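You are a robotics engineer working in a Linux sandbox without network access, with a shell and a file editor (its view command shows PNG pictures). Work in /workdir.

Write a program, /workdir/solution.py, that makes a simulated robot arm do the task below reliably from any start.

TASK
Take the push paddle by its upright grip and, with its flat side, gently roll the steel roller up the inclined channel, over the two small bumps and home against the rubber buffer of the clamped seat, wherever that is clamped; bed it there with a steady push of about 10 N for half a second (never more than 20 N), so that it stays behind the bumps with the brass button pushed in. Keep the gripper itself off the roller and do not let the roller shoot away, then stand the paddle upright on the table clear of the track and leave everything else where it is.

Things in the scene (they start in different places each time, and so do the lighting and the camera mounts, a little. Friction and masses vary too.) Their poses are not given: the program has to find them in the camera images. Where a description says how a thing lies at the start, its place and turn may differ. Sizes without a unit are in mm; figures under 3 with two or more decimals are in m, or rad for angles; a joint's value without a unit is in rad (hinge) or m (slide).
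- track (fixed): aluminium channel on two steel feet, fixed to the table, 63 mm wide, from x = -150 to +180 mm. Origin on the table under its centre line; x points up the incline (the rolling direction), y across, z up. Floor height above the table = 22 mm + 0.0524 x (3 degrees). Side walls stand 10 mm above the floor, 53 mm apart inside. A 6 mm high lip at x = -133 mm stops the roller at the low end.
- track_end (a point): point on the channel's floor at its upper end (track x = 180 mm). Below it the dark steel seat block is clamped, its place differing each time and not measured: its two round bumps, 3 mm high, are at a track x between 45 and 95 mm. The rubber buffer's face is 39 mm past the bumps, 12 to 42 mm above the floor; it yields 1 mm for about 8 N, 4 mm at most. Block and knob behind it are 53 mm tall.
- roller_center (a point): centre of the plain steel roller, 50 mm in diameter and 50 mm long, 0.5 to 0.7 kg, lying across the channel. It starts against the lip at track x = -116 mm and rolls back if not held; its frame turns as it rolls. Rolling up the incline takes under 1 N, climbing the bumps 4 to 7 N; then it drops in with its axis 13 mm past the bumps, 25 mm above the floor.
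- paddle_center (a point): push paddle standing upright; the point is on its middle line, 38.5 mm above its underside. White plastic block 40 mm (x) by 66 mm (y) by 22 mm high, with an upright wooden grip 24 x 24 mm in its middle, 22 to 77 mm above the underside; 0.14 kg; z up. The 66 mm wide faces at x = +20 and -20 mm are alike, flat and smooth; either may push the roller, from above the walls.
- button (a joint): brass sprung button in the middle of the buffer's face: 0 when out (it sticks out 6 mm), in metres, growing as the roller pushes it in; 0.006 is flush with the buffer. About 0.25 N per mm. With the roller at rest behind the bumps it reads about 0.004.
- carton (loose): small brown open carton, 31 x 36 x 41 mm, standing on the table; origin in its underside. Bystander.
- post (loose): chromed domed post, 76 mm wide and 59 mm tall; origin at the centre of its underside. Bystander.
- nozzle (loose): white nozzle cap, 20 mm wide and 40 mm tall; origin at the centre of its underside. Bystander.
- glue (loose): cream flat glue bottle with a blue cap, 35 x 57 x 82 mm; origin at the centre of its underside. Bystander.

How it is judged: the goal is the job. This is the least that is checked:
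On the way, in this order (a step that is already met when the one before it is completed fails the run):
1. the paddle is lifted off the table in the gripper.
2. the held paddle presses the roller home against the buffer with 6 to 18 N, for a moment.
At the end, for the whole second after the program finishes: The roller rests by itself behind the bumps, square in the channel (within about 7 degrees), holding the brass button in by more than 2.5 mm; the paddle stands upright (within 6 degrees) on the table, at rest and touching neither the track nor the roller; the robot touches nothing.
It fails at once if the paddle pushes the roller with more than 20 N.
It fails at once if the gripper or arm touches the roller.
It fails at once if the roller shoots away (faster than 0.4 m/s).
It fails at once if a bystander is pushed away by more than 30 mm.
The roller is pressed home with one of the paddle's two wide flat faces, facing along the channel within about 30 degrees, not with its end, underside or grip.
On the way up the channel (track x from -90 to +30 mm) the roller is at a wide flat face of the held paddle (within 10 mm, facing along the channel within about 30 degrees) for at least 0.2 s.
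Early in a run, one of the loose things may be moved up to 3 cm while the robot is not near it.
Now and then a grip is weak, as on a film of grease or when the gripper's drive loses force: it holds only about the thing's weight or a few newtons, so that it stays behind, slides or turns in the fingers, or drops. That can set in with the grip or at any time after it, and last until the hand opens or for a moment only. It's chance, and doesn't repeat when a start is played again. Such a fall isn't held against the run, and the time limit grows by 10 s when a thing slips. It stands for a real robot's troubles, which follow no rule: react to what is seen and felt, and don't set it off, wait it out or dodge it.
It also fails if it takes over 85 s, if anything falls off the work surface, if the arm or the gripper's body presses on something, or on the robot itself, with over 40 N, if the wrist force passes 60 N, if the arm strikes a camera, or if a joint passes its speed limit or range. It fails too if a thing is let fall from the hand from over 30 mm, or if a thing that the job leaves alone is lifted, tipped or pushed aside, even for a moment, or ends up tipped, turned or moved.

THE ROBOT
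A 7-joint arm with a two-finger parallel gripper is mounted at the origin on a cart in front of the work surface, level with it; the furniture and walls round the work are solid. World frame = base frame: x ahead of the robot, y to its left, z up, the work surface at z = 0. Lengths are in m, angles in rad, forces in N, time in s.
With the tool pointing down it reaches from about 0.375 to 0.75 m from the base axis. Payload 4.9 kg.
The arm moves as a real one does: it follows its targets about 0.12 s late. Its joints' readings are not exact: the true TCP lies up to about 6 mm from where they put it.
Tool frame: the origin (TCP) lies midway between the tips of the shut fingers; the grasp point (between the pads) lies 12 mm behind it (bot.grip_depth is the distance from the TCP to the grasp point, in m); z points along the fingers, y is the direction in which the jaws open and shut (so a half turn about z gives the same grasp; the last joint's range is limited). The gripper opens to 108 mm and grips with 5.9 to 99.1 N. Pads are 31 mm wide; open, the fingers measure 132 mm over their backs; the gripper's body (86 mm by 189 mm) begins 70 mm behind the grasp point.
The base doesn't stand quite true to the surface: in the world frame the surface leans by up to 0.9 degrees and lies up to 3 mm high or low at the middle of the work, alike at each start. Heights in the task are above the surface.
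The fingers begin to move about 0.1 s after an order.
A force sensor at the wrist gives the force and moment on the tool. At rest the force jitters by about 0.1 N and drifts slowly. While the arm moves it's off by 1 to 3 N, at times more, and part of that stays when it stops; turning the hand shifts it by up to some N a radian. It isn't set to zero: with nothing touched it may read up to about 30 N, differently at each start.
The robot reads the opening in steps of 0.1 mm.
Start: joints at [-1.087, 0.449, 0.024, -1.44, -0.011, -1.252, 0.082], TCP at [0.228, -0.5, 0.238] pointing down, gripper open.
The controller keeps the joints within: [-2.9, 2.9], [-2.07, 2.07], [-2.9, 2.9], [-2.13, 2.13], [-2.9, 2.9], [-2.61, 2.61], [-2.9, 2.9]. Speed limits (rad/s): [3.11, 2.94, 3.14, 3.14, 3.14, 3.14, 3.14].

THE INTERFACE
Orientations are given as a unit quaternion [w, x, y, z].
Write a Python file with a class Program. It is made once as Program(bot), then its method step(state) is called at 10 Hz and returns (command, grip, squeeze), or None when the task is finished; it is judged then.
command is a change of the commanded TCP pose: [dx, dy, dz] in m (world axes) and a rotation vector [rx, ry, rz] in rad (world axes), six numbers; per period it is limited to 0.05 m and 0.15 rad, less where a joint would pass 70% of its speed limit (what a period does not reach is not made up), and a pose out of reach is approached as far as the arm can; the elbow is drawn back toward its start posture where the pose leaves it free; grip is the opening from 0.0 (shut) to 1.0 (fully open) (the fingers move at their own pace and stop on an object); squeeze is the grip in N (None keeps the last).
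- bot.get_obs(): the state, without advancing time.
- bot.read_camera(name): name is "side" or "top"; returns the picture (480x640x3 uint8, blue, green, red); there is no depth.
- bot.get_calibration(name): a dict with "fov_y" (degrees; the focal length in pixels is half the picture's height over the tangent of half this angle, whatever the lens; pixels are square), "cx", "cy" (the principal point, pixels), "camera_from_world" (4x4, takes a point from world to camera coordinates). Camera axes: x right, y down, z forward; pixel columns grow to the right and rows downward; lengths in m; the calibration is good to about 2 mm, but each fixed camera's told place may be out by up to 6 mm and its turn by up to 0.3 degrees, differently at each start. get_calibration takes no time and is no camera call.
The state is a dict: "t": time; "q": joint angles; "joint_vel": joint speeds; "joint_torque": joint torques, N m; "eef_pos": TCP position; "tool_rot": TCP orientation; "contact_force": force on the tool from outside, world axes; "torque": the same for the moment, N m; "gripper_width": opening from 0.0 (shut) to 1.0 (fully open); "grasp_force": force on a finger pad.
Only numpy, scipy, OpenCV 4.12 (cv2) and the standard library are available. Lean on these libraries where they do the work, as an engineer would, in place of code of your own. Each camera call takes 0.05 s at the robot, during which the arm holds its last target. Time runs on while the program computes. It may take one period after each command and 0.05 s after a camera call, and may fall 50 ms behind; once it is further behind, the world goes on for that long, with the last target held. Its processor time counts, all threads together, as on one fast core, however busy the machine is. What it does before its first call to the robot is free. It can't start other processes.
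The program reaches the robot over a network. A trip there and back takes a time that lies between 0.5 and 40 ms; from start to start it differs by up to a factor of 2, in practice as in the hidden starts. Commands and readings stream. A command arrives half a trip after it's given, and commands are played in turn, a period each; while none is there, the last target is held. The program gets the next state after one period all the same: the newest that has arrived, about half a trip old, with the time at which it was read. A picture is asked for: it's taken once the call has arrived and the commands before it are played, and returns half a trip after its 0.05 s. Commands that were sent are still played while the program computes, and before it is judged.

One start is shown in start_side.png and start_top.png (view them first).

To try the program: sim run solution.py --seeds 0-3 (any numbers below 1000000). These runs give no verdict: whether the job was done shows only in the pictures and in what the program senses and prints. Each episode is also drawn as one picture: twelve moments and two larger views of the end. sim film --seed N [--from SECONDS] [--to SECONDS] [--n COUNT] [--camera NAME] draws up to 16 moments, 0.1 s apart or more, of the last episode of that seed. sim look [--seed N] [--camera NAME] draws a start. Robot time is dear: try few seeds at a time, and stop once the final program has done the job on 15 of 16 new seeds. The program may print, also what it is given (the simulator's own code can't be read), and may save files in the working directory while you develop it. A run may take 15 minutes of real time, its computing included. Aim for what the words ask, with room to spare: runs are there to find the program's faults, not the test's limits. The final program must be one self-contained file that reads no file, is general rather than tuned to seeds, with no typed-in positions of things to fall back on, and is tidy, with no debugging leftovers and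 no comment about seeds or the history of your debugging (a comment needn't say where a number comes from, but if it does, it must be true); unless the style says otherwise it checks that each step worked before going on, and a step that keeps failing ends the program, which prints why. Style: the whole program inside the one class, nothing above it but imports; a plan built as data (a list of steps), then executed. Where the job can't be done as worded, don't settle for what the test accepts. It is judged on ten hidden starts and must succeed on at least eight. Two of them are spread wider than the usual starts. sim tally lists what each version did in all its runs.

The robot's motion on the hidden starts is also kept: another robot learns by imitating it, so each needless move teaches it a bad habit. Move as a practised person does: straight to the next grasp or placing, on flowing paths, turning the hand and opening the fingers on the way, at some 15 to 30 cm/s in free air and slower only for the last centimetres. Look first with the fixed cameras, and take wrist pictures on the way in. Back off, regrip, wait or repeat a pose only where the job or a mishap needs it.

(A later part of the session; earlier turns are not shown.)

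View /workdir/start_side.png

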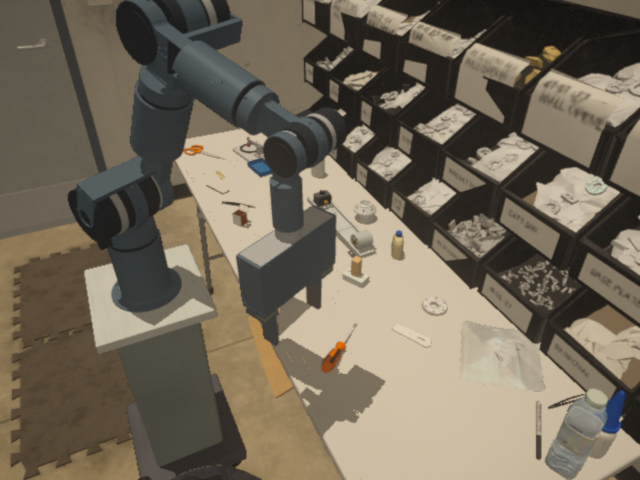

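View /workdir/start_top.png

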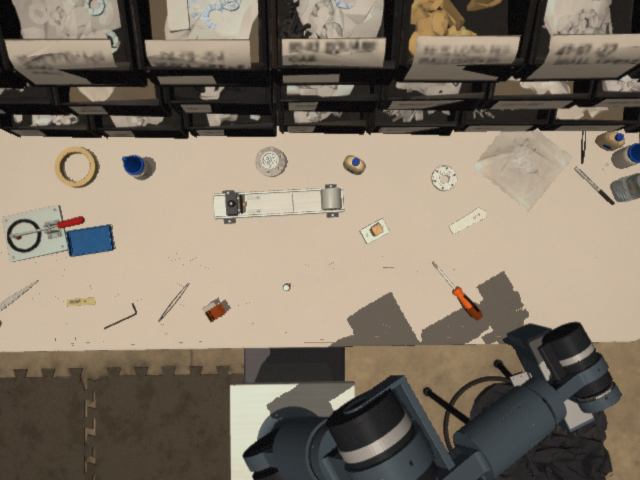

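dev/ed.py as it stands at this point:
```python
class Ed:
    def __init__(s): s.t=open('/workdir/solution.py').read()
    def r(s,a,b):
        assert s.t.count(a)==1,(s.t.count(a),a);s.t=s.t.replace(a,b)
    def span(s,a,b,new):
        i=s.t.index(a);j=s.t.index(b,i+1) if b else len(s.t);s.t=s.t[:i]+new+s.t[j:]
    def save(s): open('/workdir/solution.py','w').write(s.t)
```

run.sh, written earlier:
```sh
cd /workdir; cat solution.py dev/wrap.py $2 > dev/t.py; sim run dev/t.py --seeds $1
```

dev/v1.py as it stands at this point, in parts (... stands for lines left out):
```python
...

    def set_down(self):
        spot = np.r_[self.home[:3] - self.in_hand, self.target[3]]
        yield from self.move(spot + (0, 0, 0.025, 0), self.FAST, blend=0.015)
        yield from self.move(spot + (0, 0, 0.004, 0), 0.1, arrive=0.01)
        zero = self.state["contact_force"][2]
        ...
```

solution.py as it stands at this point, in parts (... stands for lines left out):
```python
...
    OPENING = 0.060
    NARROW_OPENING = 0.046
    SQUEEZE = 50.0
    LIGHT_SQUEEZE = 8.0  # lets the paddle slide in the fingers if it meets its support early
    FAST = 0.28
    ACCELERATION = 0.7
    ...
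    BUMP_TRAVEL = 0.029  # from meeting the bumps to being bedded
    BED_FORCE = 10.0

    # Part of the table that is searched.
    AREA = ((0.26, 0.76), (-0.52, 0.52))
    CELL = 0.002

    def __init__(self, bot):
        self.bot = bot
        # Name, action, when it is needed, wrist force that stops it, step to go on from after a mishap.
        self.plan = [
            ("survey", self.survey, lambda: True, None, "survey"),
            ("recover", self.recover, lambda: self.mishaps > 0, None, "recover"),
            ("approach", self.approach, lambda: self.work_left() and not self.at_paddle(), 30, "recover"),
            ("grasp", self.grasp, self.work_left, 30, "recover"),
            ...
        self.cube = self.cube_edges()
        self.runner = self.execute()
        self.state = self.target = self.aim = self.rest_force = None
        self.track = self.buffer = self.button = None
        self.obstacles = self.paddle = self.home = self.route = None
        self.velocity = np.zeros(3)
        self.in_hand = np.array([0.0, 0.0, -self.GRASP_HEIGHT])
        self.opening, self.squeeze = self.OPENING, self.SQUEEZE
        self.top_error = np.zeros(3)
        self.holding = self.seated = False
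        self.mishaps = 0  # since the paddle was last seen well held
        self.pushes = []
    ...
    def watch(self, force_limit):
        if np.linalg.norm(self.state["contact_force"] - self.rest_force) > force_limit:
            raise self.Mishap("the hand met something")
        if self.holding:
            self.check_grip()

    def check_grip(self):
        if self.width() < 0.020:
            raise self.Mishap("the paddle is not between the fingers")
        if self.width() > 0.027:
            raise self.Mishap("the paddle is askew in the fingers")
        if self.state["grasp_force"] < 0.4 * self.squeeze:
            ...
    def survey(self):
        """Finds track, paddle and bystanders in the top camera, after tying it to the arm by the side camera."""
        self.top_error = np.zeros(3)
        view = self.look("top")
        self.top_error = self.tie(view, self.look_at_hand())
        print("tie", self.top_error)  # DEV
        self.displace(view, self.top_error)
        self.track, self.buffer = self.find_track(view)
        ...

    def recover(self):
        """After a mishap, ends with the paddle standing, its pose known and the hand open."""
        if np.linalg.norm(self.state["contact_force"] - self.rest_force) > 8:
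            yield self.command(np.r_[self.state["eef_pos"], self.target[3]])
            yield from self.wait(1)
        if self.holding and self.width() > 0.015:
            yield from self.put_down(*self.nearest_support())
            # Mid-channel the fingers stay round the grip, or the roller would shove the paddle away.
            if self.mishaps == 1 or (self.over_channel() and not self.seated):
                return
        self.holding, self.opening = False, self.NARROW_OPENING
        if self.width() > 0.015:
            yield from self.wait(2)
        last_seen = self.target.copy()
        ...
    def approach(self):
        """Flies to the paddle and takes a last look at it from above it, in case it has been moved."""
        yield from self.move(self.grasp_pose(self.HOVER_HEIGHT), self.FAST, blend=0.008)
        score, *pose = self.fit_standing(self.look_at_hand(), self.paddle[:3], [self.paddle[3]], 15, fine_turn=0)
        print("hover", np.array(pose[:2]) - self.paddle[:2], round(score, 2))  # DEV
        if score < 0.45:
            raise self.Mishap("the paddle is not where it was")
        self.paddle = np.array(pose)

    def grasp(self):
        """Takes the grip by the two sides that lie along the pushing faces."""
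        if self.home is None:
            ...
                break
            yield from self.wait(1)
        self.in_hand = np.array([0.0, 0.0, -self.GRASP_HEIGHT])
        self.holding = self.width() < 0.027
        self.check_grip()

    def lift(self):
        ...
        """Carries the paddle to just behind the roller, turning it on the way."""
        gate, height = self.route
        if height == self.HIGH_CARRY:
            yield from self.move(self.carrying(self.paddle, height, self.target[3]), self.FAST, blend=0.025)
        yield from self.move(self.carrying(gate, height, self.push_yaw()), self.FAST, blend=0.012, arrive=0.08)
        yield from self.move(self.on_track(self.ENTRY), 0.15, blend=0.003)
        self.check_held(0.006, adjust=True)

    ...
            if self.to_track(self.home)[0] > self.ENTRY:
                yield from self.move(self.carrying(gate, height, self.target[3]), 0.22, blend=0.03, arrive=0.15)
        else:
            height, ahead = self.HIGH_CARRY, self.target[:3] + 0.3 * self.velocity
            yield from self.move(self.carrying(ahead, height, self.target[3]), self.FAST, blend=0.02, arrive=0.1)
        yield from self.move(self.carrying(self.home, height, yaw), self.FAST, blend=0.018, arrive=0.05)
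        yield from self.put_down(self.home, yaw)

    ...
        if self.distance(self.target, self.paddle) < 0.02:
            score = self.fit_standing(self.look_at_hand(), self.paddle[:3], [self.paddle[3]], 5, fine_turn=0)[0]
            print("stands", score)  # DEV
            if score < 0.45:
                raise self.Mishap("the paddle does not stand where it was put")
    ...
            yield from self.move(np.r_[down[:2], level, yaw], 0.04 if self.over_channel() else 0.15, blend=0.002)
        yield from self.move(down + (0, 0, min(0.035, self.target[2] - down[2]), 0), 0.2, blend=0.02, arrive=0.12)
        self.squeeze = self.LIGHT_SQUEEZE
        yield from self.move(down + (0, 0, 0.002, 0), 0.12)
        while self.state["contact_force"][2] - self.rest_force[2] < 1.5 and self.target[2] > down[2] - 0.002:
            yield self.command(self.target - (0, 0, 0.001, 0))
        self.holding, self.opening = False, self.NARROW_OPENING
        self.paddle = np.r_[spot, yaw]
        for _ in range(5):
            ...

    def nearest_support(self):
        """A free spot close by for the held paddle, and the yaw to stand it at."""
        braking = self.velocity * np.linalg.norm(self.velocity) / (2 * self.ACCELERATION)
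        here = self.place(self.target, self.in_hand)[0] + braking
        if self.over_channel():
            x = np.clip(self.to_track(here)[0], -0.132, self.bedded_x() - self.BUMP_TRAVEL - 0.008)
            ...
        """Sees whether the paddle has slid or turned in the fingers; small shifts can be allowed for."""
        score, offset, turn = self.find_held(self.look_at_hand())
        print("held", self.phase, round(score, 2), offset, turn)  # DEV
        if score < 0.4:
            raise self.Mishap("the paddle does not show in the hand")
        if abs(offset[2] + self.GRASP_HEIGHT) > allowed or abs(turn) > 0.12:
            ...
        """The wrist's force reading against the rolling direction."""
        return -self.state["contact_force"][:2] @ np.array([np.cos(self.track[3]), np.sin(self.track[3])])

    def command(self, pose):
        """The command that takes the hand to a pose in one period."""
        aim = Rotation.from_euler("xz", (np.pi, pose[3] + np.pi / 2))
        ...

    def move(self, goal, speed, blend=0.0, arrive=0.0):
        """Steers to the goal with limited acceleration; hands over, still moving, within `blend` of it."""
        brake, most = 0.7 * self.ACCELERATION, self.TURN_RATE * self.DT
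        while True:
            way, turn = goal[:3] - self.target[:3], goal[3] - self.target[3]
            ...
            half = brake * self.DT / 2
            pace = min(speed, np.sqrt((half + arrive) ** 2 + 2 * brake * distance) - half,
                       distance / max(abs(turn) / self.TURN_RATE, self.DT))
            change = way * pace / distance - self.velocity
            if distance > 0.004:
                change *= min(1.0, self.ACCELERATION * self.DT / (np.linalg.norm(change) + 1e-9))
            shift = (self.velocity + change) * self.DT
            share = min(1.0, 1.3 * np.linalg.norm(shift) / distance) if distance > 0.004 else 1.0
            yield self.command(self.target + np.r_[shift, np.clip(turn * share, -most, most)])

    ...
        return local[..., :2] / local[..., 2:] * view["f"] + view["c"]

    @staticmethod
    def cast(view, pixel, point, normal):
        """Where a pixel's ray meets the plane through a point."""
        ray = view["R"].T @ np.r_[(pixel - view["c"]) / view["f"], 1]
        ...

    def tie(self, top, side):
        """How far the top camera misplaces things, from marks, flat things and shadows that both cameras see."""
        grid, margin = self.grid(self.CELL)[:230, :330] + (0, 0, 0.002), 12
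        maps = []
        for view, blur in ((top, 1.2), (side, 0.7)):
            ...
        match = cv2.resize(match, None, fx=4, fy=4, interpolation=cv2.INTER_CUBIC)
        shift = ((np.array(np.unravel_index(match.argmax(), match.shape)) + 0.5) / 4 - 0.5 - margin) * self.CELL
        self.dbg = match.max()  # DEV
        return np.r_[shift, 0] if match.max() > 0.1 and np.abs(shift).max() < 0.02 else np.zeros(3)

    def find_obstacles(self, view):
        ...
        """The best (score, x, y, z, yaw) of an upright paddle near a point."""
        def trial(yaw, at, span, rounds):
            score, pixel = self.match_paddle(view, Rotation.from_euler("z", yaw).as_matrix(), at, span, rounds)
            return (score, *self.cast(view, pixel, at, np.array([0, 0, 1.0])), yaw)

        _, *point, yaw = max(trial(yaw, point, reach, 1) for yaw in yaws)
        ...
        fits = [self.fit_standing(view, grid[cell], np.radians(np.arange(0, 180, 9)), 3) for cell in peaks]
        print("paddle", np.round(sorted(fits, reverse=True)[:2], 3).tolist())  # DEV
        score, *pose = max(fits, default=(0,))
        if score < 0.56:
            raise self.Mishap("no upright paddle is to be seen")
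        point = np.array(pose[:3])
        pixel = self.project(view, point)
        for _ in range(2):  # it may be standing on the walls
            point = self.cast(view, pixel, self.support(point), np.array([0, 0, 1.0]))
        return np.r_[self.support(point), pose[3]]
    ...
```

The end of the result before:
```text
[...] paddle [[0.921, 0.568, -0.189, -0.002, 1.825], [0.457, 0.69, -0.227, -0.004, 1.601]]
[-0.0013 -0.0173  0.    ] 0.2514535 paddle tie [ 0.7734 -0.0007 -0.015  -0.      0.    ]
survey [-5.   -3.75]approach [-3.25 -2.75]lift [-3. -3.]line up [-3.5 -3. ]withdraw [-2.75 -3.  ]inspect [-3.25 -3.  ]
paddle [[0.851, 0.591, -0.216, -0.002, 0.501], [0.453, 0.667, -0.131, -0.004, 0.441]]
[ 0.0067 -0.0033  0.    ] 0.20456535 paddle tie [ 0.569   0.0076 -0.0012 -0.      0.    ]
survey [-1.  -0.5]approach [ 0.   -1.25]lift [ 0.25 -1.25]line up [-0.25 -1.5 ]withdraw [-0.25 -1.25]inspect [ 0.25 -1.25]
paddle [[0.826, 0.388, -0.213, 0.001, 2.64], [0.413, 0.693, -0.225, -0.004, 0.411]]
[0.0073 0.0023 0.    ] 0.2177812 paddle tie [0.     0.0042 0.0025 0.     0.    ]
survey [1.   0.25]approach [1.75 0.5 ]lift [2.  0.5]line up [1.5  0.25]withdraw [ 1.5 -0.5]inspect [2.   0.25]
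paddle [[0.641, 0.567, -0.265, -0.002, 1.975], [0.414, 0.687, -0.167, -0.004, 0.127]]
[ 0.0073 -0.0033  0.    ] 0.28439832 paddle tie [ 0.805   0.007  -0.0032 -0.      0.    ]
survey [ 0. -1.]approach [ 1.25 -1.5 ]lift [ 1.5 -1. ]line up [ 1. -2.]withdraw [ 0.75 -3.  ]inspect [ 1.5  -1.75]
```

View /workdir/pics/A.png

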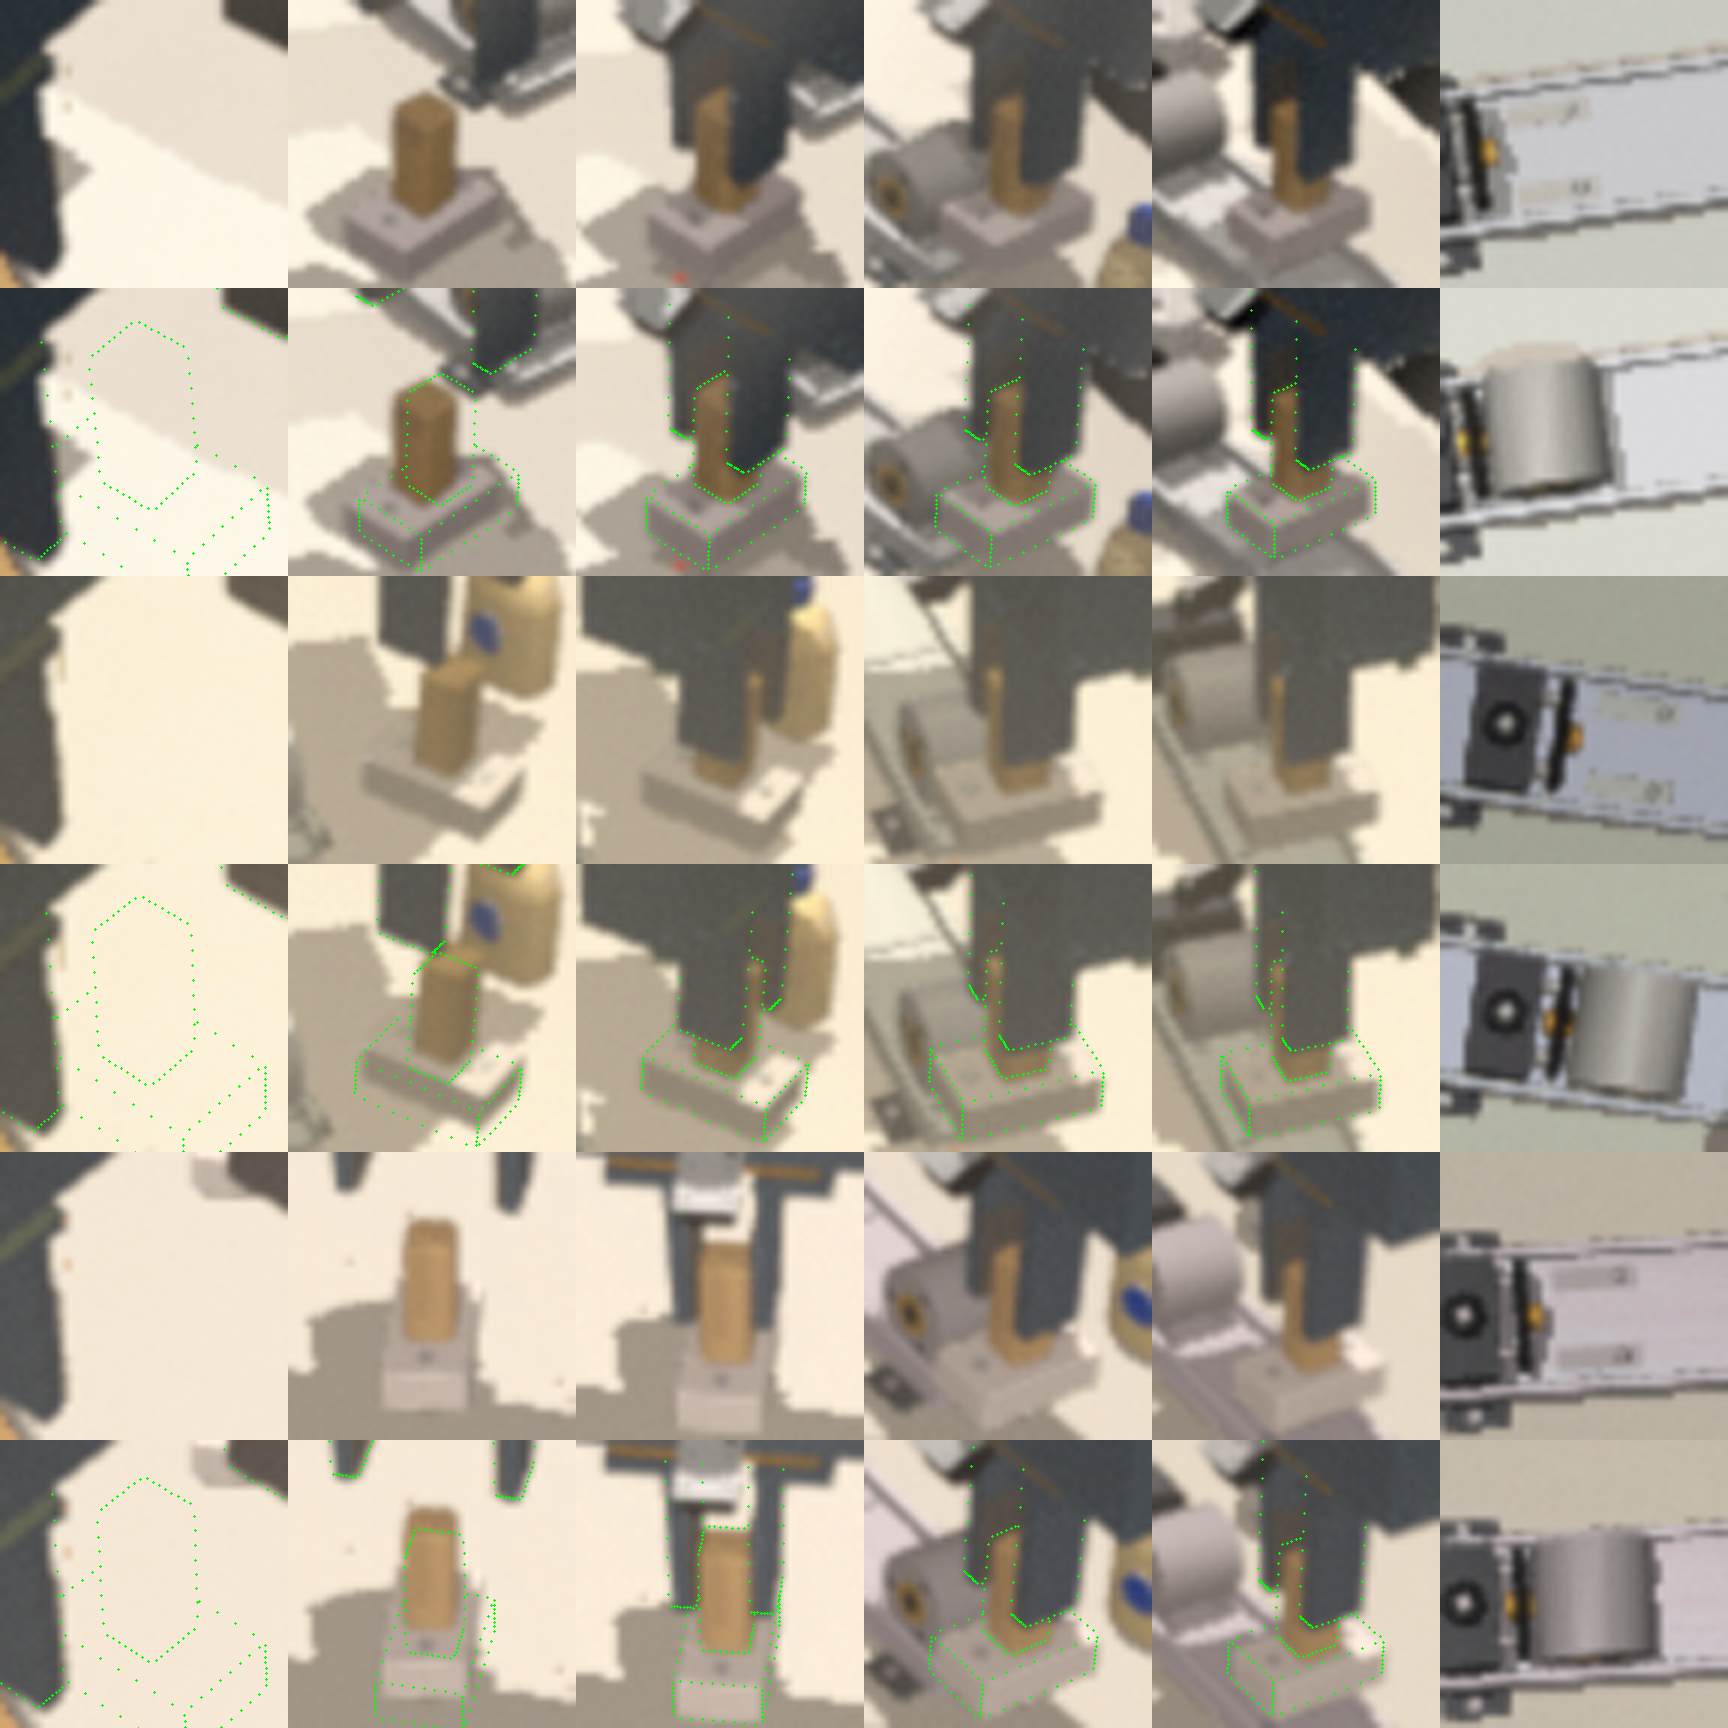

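```bash
cd /workdir; python3 - <<'E'
import sys;sys.path.insert(0,'dev')
from ed import Ed
e=Ed()
e.r('''        view = self.look("top")
        self.top_error = self.tie(view, self.look_at_hand())
''','''        view, side = self.look("top"), self.look_at_hand()
        self.top_error, self.side_centre = self.tie(view, side), side["c"]
''')
e.r("self.button = None\n","self.button = self.side_centre = None\n")
e.span('''        score, *pose = self.fit_standing(self.look_at_hand(), self.paddle[:3], [self.paddle[3]], 15''','    def grasp(','''        view, point = self.look_at_hand(), self.paddle[:3]
        # Here, near the work, the hand shows the cameras' error better than it did at the start.
        drift = self.cast(view, self.project(view, point) + self.side_centre - view["c"], point) - point
        for points in (point, self.track[:3], self.obstacles, self.top_error):
            points += drift
        self.side_centre = view["c"]
        score, *pose = self.fit_standing(view, point, [self.paddle[3]], 15, fine_turn=0)
        print("hover", drift, np.array(pose[:2]) - self.paddle[:2], round(score, 2))  # DEV
        if score > self.SIDE_FIT:
            self.paddle = np.array(pose)
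        elif not self.mishaps:
            raise self.Mishap("the paddle is not where it was")

''')
e.r("def cast(view, pixel, point, normal):","def cast(view, pixel, point, normal=(0, 0, 1)):")
e.t=e.t.replace(", np.array([0, 0, 1.0]))",")")
e.r("if score < 0.4:","if score < self.SIDE_FIT:");e.r("if score < 0.45:","if score < self.SIDE_FIT:")
e.r("    # Part of the table that is searched.\n","    # Vision: the part of the table that is searched, and the least scores that count as the paddle.\n")
e.r("    CELL = 0.002\n","    CELL = 0.002\n    TOP_FIT = 0.52\n    SIDE_FIT = 0.35\n");e.r("if score < 0.56:","if score < self.TOP_FIT:")
e.r("(0, 0, 0.002), 12","(0, 0, 0.002), 15");e.r("max() < 0.02 else","max() < 0.027 else")
e.r("LIGHT_SQUEEZE = 8.0","LIGHT_SQUEEZE = 6.5")
e.r("down + (0, 0, 0.002, 0), 0.12)","down, 0.12)")
e.r("and self.target[2] > down[2] - 0.002:","and self.target[2] > down[2] - 0.0025:")
e.r('''            change = way * pace / distance - self.velocity
            if distance > 0.004:
                change *= min(1.0, self.ACCELERATION * self.DT / (np.linalg.norm(change) + 1e-9))
            shift = (self.velocity + change) * self.DT
''','''            heading = way / distance
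            along = self.velocity @ heading
            across = self.velocity - along * heading
            if distance > 0.004:  # sideways speed is shed first, so that corners are not overshot
                across *= max(0.0, 1 - gain / (np.linalg.norm(across) + 1e-9))
                pace = np.clip(pace, along - 1.3 * gain, along + (0.6 * gain if across.any() else gain))
            shift = (pace * heading + across * (distance > 0.004)) * self.DT
''')
e.r("brake, most = 0.7 * self.ACCELERATION, self.TURN_RATE * self.DT","brake, gain, most = 0.7 * self.ACCELERATION, self.ACCELERATION * self.DT, self.TURN_RATE * self.DT")
e.r('''        yield from self.move(self.carrying(gate, height, self.push_yaw()), self.FAST, blend=0.012, arrive=0.08)''','''        yield from self.move(self.carrying(gate, height, self.push_yaw()), self.FAST, blend=0.012,
                             arrive=0.08 if height == self.LOW_CARRY else 0.0)''')
e.r("self.FAST, blend=0.02, arrive=0.1)","self.FAST, blend=0.025)")
e.r("self.FAST, blend=0.018, arrive=0.05)","self.FAST, blend=0.015)")
e.save()
E
cat > dev/fault.py <<'E'

_W=Program
import json
class Program(_W):
    _t0=None;_over=False;_act=False
    def step(s,st):
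        id='%d'%(abs(s.bot.get_calibration('top')['camera_from_world'][0,3])*1e7)
        ph,delay,dur,fake=json.load(open('/workdir/dev/faults.json'))[id]
        if s._act and fake: st=dict(st,grasp_force=s.squeeze)
        r=_W.step(s,st)
        if r is None: return r
        if s._t0 is None and s.phase==ph: s._t0=st['t']+delay;print('FAULT',ph,round(s._t0,1),dur,fake)
        was=s._act
        s._act=s._t0 is not None and not s._over and s._t0<=st['t']+1e-3
        if s._act and (r[1]>.3 or st['t']>s._t0+dur+.2): s._over=True;s._act=False
        if s._act and st['t']<=s._t0+dur: r=(r[0],.0246/.108,r[2])
        return r
E
echo '{"211586":["lift",0,99,1],"268150":["line up",0.5,0.4,1],"161788":["roll",1.2,99,1],"275882":["roll",1.2,99,0],"579863":["bed",0.4,99,0],"543335":["put back",0.8,0.4,1],"638547":["line up",1.0,0.4,1]}' > dev/faults.json
bash dev/run.sh 0,1,2,3,145,149,116 dev/fault.py| grep -v 'printed\|tie\|^      '| cut -c1-200
```

```text
seed 0: ran (16.47 s, 0.2 s of it while the program computed)
  peaks (forces smoothed over 0.04 s; joint_speed as a share of its limit): {'wrist_N': 10.41, 'joint_speed': 0.35}
    paddle [[0.799, 0.521, -0.321, -0.0, 0.284], [0.401, 0.67, -0.134, -0.004, 0.284]]
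    hover [-0.0023  0.0002  0.    ] [-0.0027 -0.0018] 0.7
    FAULT lift 3.0 99 1
    held lift 0.76 [ 0.     -0.0024 -0.0631] 0.0
    3.3 s, lift: the paddle has slipped in the fingers
    held lift 0.75 [ 0.     -0.0015 -0.0462] 0.0
    id 211586
    held line up 0.81 [ 0.     -0.002  -0.0474] 0.0
    bed -0.0002873111933288791 10.308540280888316 [ 0.1  0.8  0.6 -0.2  0.9  0.  -0.4 -0.1  0.2  0.7  2.5  5.3  4.7  3.6  2.7  2.4  1.6  1.   0.6 -0.  -0.1  0.2 -0.2 -0.1  0.1  0.1  1.6  2.5  3.5  7.1
    held withdraw 0.77 [ 0.    -0.002 -0.047] 0.0
    button 0.10832401297680185 0.1165460566432334
    stands 0.747373747255843
    Done: the roller is bedded and the paddle stands on the table.
seed 1: ran (22.95 s, 0.18 s of it while the program computed)
  peaks (forces smoothed over 0.04 s; joint_speed as a share of its limit): {'wrist_N': 10.87, 'joint_speed': 0.43}
    paddle [[0.828, 0.451, -0.181, -0.0, 0.247], [0.254, 0.373, 0.507, -0.004, 3.015]]
    hover [-0.0011 -0.0006 -0.    ] [-0.0021 -0.0025] 0.84
    held lift 0.8 [ 0.      0.     -0.0461] 0.0
    FAULT line up 4.0 0.4 1
    4.6 s, line up: the paddle is not between the fingers
    id 268150
    7.1 s, grasp: the paddle is not between the fingers
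    paddle [[0.851, 0.511, -0.159, -0.001, 1.13], [0.396, 0.668, -0.178, -0.004, 2.925]]
    hover [ 0.0005  0.001  -0.    ] [-0.0006  0.0003] 0.88
    held lift 0.76 [ 0.     -0.0007 -0.047 ] 0.0
    held line up 0.82 [ 0.     -0.0008 -0.0475] 0.0
    bed 0.0010013455207199332 10.273220420997344 [-0.8  0.   0.7  0.1  0.4  0.4 -0.   0.1 -0.3  1.   0.8  3.5  6.   4.7  4.4  3.3  2.7  1.7  1.   1.   0.3 -0.1  0.2  0.1 -0.1  0.3 -0.1 -0.3  2.5  3.2 
    held withdraw 0.8 [ 0.      0.     -0.0473] 0.0
    button 0.10764181582637997 0.11341615047188451
    stands 0.7787818076507127
    Done: the roller is bedded and the paddle stands on the table.
seed 2: ran (17.52 s, 0.12 s of it while the program computed)
  peaks (forces smoothed over 0.04 s; joint_speed as a share of its limit): {'wrist_N': 10.99, 'joint_speed': 0.29}
    paddle [[0.894, 0.521, -0.322, -0.0, 0.03], [0.403, 0.696, -0.225, -0.004, 1.728]]
    hover [-0.0011 -0.0005 -0.    ] [0.0135 0.0079] 0.76
    held lift 0.78 [ 0.     -0.0009 -0.0469] 0.0
    held line up 0.88 [ 0.     -0.0007 -0.0477] 0.0
    FAULT roll 6.0 99 1
    id 161788
    bed 0.0013387801397977683 10.220116565407839 [ 0.2  0.6  1.1 -0.7 -0.9 -0.1 -0.3 -0.5 -0.4  0.5  0.5  2.   5.1  4.1  3.   2.7  2.2  1.3  1.1  0.4  0.2  0.3  0.1  0.   0.3 -0.   0.7  1.4  2.9  3.2 
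     10.2 10.2]
    held withdraw 0.8 [ 0.     -0.0017 -0.0551] 0.0
    10.9 s, withdraw: the paddle has slipped in the fingers
    held lift 0.68 [ 0.      0.     -0.0461] 0.0
    held withdraw 0.72 [ 0.     -0.0014 -0.0457] -0.1
    button 0.09513691536403172 0.10280311842495178
    stands 0.7487924234378825
    Done: the roller is bedded and the paddle stands on the table.
seed 3: ran (16.31 s, 0.23 s of it while the program computed)
  peaks (forces smoothed over 0.04 s; joint_speed as a share of its limit): {'wrist_N': 11.17, 'joint_speed': 0.36}
    paddle [[0.88, 0.471, -0.273, -0.0, 2.012], [0.391, 0.668, -0.175, -0.004, 2.042]]
    hover [-0.0008  0.0015  0.    ] [-0.0028 -0.0052] 0.8
    held lift 0.75 [ 0.      0.0018 -0.0482] 0.0
    held line up 0.83 [ 0.      0.0007 -0.0473] 0.0
    FAULT roll 5.7 99 0
    6.0 s, roll: the grip has lost its force
    id 275882
    held lift 0.81 [ 0.      0.0015 -0.0475] 0.0
    bed -0.0014260307161067243 9.88918907929757 [ 1.7 -0.1  0.4  0.4 -0.1  0.5 -0.1  0.  -0.3  0.   4.7  4.6  3.1  3.1  2.3  1.7  1.1  0.9 -0.   0.1  0.1  0.1 -0.5 -0.3  0.4  0.1  2.3  2.8  7.6 10.1 1
    held withdraw 0.78 [ 0.      0.0023 -0.0468] 0.0
    button 0.11749636086850401 0.12588281746464544
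    stands 0.8371652712990822
    Done: the roller is bedded and the paddle stands on the table.
seed 145: ran (17.47 s, 0.19 s of it while the program computed)
  peaks (forces smoothed over 0.04 s; joint_speed as a share of its limit): {'wrist_N': 10.73, 'joint_speed': 0.46}
    paddle [[0.853, 0.597, -0.219, -0.003, 0.501], [0.457, 0.675, -0.134, -0.004, 0.344]]
    hover [-0.0043 -0.0016  0.    ] [0.0005 0.0022] 0.57
    held lift 0.58 [ 0.     -0.0008 -0.0465] 0.0
    held line up 0.6 [ 0.      0.0007 -0.0481] 0.0
    id 579863
    FAULT bed 7.6 99 0
    7.8 s, bed: the grip has lost its force
    held lift 0.49 [ 0.     -0.     -0.0461] 0.0
    bed 0.0023259263410142297 10.251889040798288 [-0.2  0.7  0.4  0.1  0.2  0.4  2.6  5.3  4.4  3.   2.6  2.   1.6  1.1  0.6  0.3 -0.1 -0.3 -0.3 -0.  -0.1 -0.3  1.6  3.   5.8  8.1 10.2 10.5 10.2  9.9 
    held withdraw 0.56 [ 0.     -0.0007 -0.0459] 0.0
    button 0.09352801531160469 0.10032458316938717
    stands 0.5290018540825605
    Done: the roller is bedded and the paddle stands on the table.
seed 149: ran (17.62 s, 0.23 s of it while the program computed)
  peaks (forces smoothed over 0.04 s; joint_speed as a share of its limit): {'wrist_N': 11.24, 'joint_speed': 0.4}
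    paddle [[0.826, 0.395, -0.211, 0.001, 2.58], [0.252, 0.679, 0.487, -0.009, 2.73]]
    hover [-0.0014  0.0018 -0.    ] [-0.0015 -0.0016] 0.78
    held lift 0.82 [ 0.     -0.0001 -0.0478] 0.0
    held line up 0.77 [ 0.      0.0023 -0.048 ] 0.0
    id 543335
    bed -0.00011587495756576471 9.77341689653489 [-0.1  0.2 -0.3  0.5  0.9  0.1  0.1  0.2  0.5  0.5  0.6  4.7  4.3  2.9  2.1  1.8  1.3  1.   0.5 -0.1  0.2 -0.5  0.  -0.5 -0.1 -0.3  1.8  2.6  6.4  9.3 
    held withdraw 0.74 [ 0.      0.0032 -0.0482] 0.0
    FAULT put back 11.5 0.4 1
    12.1 s, put back: the paddle is not between the fingers
    button 0.11582181411992465 0.12259970694053736
    stands 0.05516975804687499
    14.3 s, inspect: the paddle does not stand where it was put
    paddle [[0.843, 0.517, -0.267, -0.001, 1.384]]
    button 0.11582181411992465 0.12263884875366556
    Done: the roller is bedded and the paddle stands on the table.
seed 116: ran (25.65 s, 0.27 s of it while the program computed)
  peaks (forces smoothed over 0.04 s; joint_speed as a share of its limit): {'wrist_N': 10.76, 'joint_speed': 0.21}
    paddle [[0.641, 0.575, -0.269, -0.002, 1.975], [0.405, 0.694, -0.17, -0.004, 0.314]]
    hover [-0.0042 -0.0004 -0.    ] [-0.0012 -0.0006] 0.79
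    held lift 0.8 [ 0.      0.0018 -0.0472] 0.0
    FAULT line up 4.5 0.4 1
    5.2 s, line up: the paddle is not between the fingers
    id 638547
    7.6 s, grasp: the paddle is not between the fingers
    paddle [[0.746, 0.633, -0.12, -0.004, 1.818], [0.41, 0.692, -0.187, -0.004, 0.157]]
    hover [ 0. -0. -0.] [-0.0021  0.001 ] 0.8
    held lift 0.81 [ 0.    -0.    -0.047] 0.0
    held line up 0.83 [ 0.      0.0002 -0.0508] 0.0
    bed 0.005662654922025778 10.013175248458285 [ 0.9  0.6 -0.   0.6  0.3 -0.3  0.6  0.1  0.1  0.3  0.5  0.2  0.3  0.1  2.3  5.3  3.9  3.5  2.6  1.5  1.3  0.9  0.2  0.  -0.2 -0.3 -0.4  0.  -0.4 -0.1  
     10.2 10. ]
    held withdraw 0.79 [ 0.     -0.0007 -0.0495] 0.0
    button 0.09581242136773589 0.10299623276169624
    stands 0.7874222025684986
    Done: the roller is bedded and the paddle stands on the table.
seed 0 drawn, picture: /workdir/pics/film_35_0.png
seed 1 drawn, picture: /workdir/pics/film_35_1.png
seed 2 drawn, picture: /workdir/pics/film_35_2.png
seed 3 drawn, picture: /workdir/pics/film_35_3.png
seed 116 drawn, picture: /workdir/pics/film_35_116.png
seed 145 drawn, picture: /workdir/pics/film_35_145.png
seed 149 drawn, picture: /workdir/pics/film_35_149.png
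7 run
```

View /workdir/pics/film_35_116.png

```bash
cd /workdir; python3 - <<'E'
import sys;sys.path.insert(0,'dev')
from ed import Ed
e=Ed()
e.r('lambda: self.mishaps > 0, None, "recover"','lambda: self.mishaps > 0, 45, "recover"')
e.r('''        if self.width() < 0.020:
            raise self.Mishap("the paddle is not between the fingers")
''','''        if self.width() < 0.022:
            self.holding = False
            raise self.Mishap("the paddle is not between the fingers")
        if not self.grip_trusted:
            return
''')
e.r("self.holding = self.seated = False","self.holding = self.grip_trusted = self.seated = False")
e.r("        self.holding = self.width() < 0.027\n","        self.holding, self.grip_trusted = self.width() < 0.027, True\n")
e.r('''        if np.linalg.norm(self.state["contact_force"] - self.rest_force) > 8:''','''        self.grip_trusted = False
        if np.linalg.norm(self.state["contact_force"] - self.rest_force) > 8:''')
e.r("if self.holding and self.width() > 0.015:","if self.holding:")
e.span("        self.holding, self.opening = False, self.NARROW_OPENING\n        if self.width()","        bearing =",'''        self.opening, last_seen = self.NARROW_OPENING, self.target.copy()
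        if self.state["grasp_force"] > 1 and self.width() > 0.022:
            yield from self.wait(3)
        height = max(self.target[2], self.table(*self.target[:2]) + 0.16)
        yield from self.move(np.r_[(self.target[:3] + self.braking())[:2], height, self.target[3]], 0.2, blend=0.02)
''')
e.r('''        braking = self.velocity * np.linalg.norm(self.velocity) / (2 * self.ACCELERATION)
        here = self.place(self.target, self.in_hand)[0] + braking''','''        here = self.place(self.target, self.in_hand)[0] + self.braking()''')
e.r("    def command(self, pose):",'''    def braking(self):
        """How far the hand runs on if it stops now."""
        return self.velocity * np.linalg.norm(self.velocity) / (2 * self.ACCELERATION)

    def command(self, pose):''')
e.r("self.target[:3] + 0.3 * self.velocity","self.target[:3] + 2 * self.braking()")
e.save()
E
bash dev/run.sh 200-207 > dev/o1.txt; grep -v 'printed\|tie\|^      \|drawn\|paddle \[' dev/o1.txt | cut -c1-110
```

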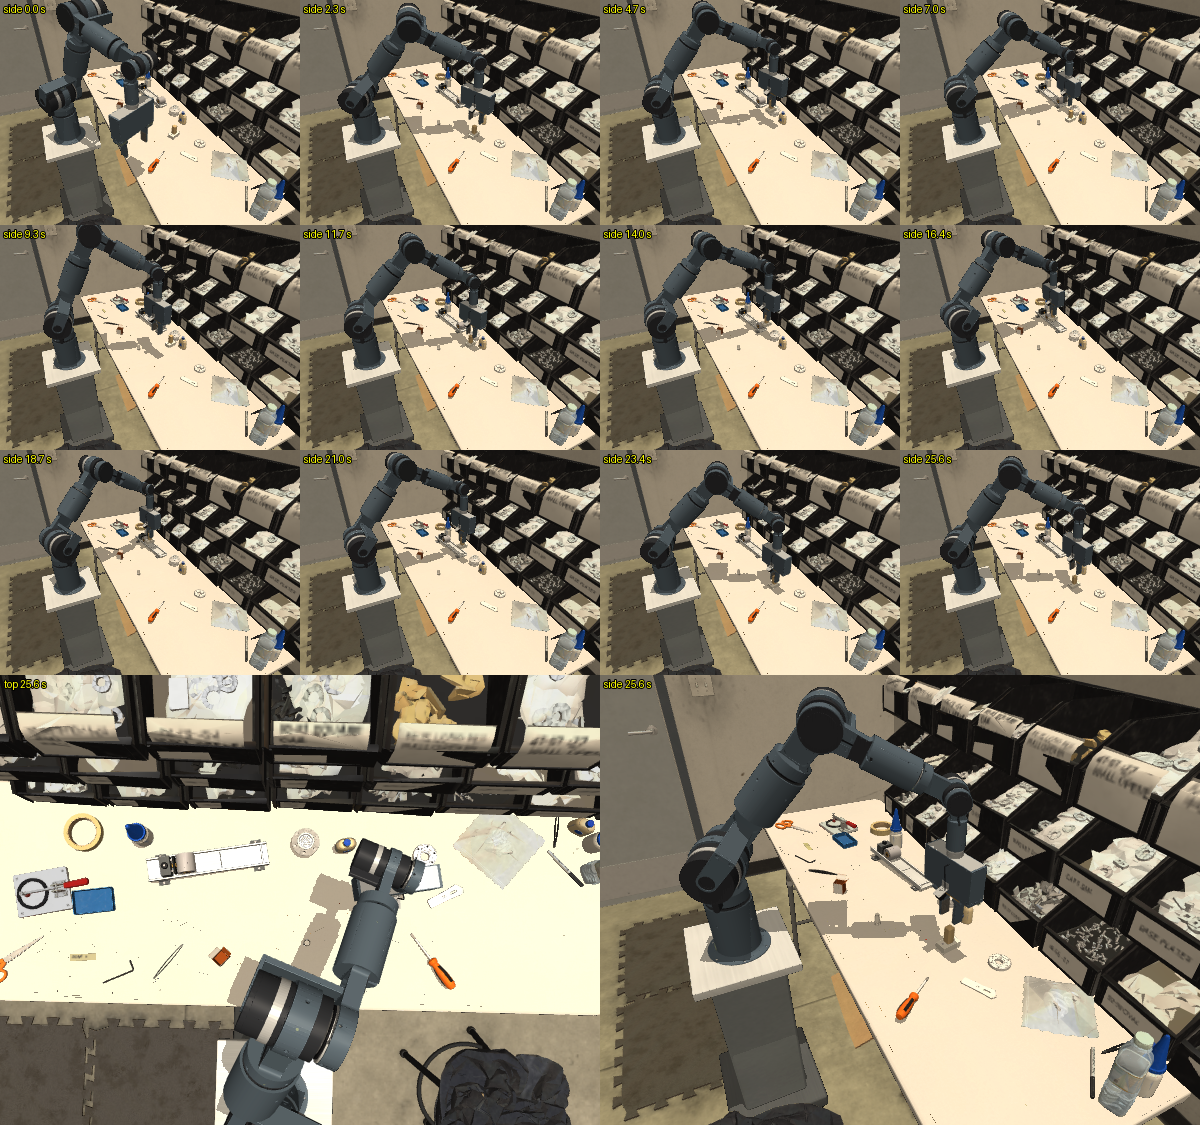

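```text
seed 200: ran (14.82 s, 0.24 s of it while the program computed)
  peaks (forces smoothed over 0.04 s; joint_speed as a share of its limit): {'wrist_N': 11.25, 'joint_speed': 
    hover [-0.0008  0.0027  0.    ] [-0.0018 -0.0003] 0.85
    held lift 0.86 [ 0.     -0.001  -0.0471] 0.0
    held line up 0.86 [ 0.      0.     -0.0479] 0.0
    id 635687
    bed -0.0024718475256447475 10.392226600483607 [ 0.6 -0.3  0.2  0.8  0.4  0.3  0.2 -0.  -0.6  0.5  2.5  4.7
     10.3 10.3 10.4 10.2 10.4]
    held withdraw 0.84 [ 0.      0.0015 -0.0473] 0.0
    button 0.0840240828951657 0.08930029707016987
    stands 0.8273776566773806
    Done: the roller is bedded and the paddle stands on the table.
seed 201: ran (14.77 s, 0.19 s of it while the program computed)
  peaks (forces smoothed over 0.04 s; joint_speed as a share of its limit): {'wrist_N': 10.84, 'joint_speed': 
    hover [0.0015 0.0026 0.    ] [-0.0012  0.0007] 0.6
    held lift 0.63 [ 0.     -0.0006 -0.0444] 0.0
    held line up 0.64 [ 0.      0.0008 -0.0473] 0.0
    id 580859
    bed 0.0026028742392315285 10.434055872908564 [ 0.3  0.   1.1 -0.3 -0.5 -0.4  0.1 -0.5  0.4  0.7  0.5  0.4 
    held withdraw 0.66 [ 0.     -0.     -0.0467] 0.0
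    button 0.12530606358453067 0.13044267622156536
    stands 0.6175192487057749
    Done: the roller is bedded and the paddle stands on the table.
seed 202: ran (14.54 s, 0.21 s of it while the program computed)
  peaks (forces smoothed over 0.04 s; joint_speed as a share of its limit): {'wrist_N': 11.76, 'joint_speed': 
    hover [-0.0016  0.0041 -0.    ] [0. 0.] 0.82
    held lift 0.76 [ 0.      0.0006 -0.0467] 0.0
    held line up 0.81 [ 0.      0.0007 -0.0482] 0.0
    id 572511
    bed -0.003395281558307029 10.354608528112259 [-0.1  0.7  0.2  1.1  0.3  0.3 -0.5 -0.2 -0.2  2.   5.9  4.  
    held withdraw 0.75 [ 0.     -0.0001 -0.0485] 0.0
    button 0.09190249089802933 0.09735634558972156
    stands 0.7153930188571208
    Done: the roller is bedded and the paddle stands on the table.
seed 203: ran (15.52 s, 0.13 s of it while the program computed)
  peaks (forces smoothed over 0.04 s; joint_speed as a share of its limit): {'wrist_N': 14.07, 'joint_speed': 
    hover [-0.0029  0.0015  0.    ] [0.0016 0.0055] 0.8
    held lift 0.81 [ 0.     -0.     -0.0452] 0.0
    held line up 0.8 [ 0.      0.0007 -0.0463] 0.0
    id 379915
    bed 0.005821176764288838 10.09490206963582 [ 1.1  0.5  0.8  0.5 -0.1  0.2 -0.1  0.   0.3  0.2  0.4  0.6  0
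     10.1]
    held withdraw 0.76 [ 0.      0.0007 -0.0489] 0.0
    button 0.11697879996128824 0.12438012227366427
    stands 0.9175064313496344
    Done: the roller is bedded and the paddle stands on the table.
seed 204: ran (15.2 s, 0.17 s of it while the program computed)
  peaks (forces smoothed over 0.04 s; joint_speed as a share of its limit): {'wrist_N': 11.92, 'joint_speed': 
    hover [-0.0008  0.0028 -0.    ] [0.0015 0.0027] 0.82
    held lift 0.77 [ 0.    -0.    -0.047] 0.0
    held line up 0.66 [ 0.     -0.0007 -0.0468] 0.0
    id 411738
    bed 0.003209206629418593 10.037673365727438 [-0.7 -0.6  0.6  0.4 -0.1  0.1 -0.   0.1 -0.3  0.4  0.4  0.2  
    held withdraw 0.62 [ 0.     -0.0036 -0.0471] -0.1
    button 0.12922671717605616 0.13622006985752483
    stands 0.842605391578026
    Done: the roller is bedded and the paddle stands on the table.
seed 205: ran (14.13 s, 0.15 s of it while the program computed)
  peaks (forces smoothed over 0.04 s; joint_speed as a share of its limit): {'wrist_N': 11.59, 'joint_speed': 
    hover [-0.0007  0.0015 -0.    ] [-0.0065  0.0179] 0.87
    held lift 0.61 [ 0.     -0.0012 -0.0467] 0.0
    held line up 0.83 [ 0.     -0.0013 -0.0457] 0.0
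    id 174472
    bed 0.0007812434961427944 10.324807731349305 [ 0.8  0.8  1.1  0.7 -0.4  0.3 -0.   0.  -0.5  0.2  0.5  3.2 
    held withdraw 0.77 [ 0.     -0.0007 -0.0481] 0.0
    button 0.10024713448257472 0.10722467221140254
    stands 0.8989820270089492
    Done: the roller is bedded and the paddle stands on the table.
seed 206: ran (14.29 s, 0.27 s of it while the program computed)
  peaks (forces smoothed over 0.04 s; joint_speed as a share of its limit): {'wrist_N': 11.38, 'joint_speed': 
    hover [-0.0002  0.0023 -0.    ] [-0.0013  0.0018] 0.87
    held lift 0.66 [ 0.     -0.0018 -0.0462] 0.0
    held line up 0.68 [ 0.     -0.0007 -0.0476] 0.0
    id 545101
    bed 0.002010949167288334 10.185048892569368 [ 0.9  0.8 -0.1 -0.  -0.5 -0.3 -0.2  0.2  0.3  0.2  0.4  0.4  
     10.2]
    held withdraw 0.65 [ 0.     -0.0007 -0.047 ] 0.0
    button 0.11127112598183302 0.1183530906818889
    stands 0.7057301663449498
    Done: the roller is bedded and the paddle stands on the table.
seed 207: ran (16.08 s, 0.16 s of it while the program computed)
  peaks (forces smoothed over 0.04 s; joint_speed as a share of its limit): {'wrist_N': 10.93, 'joint_speed': 
    hover [ 0.0024  0.0048 -0.    ] [ 0.0056 -0.014 ] 0.78
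    held lift 0.89 [ 0.    -0.    -0.047] 0.10000000000000003
    held line up 0.77 [ 0.     -0.003  -0.0477] 0.0
    id 238112
    bed -0.0038221393864699207 10.07660571564071 [ 0.2  0.3  1.1  0.   0.  -0.2 -0.2 -0.  -0.4  4.5  3.1  2.6 
    held withdraw 0.68 [ 0.     -0.003  -0.0488] 0.0
    button 0.11400361348165466 0.11970562681383225
    stands 0.6719486986617907
    Done: the roller is bedded and the paddle stands on the table.
8 run
```

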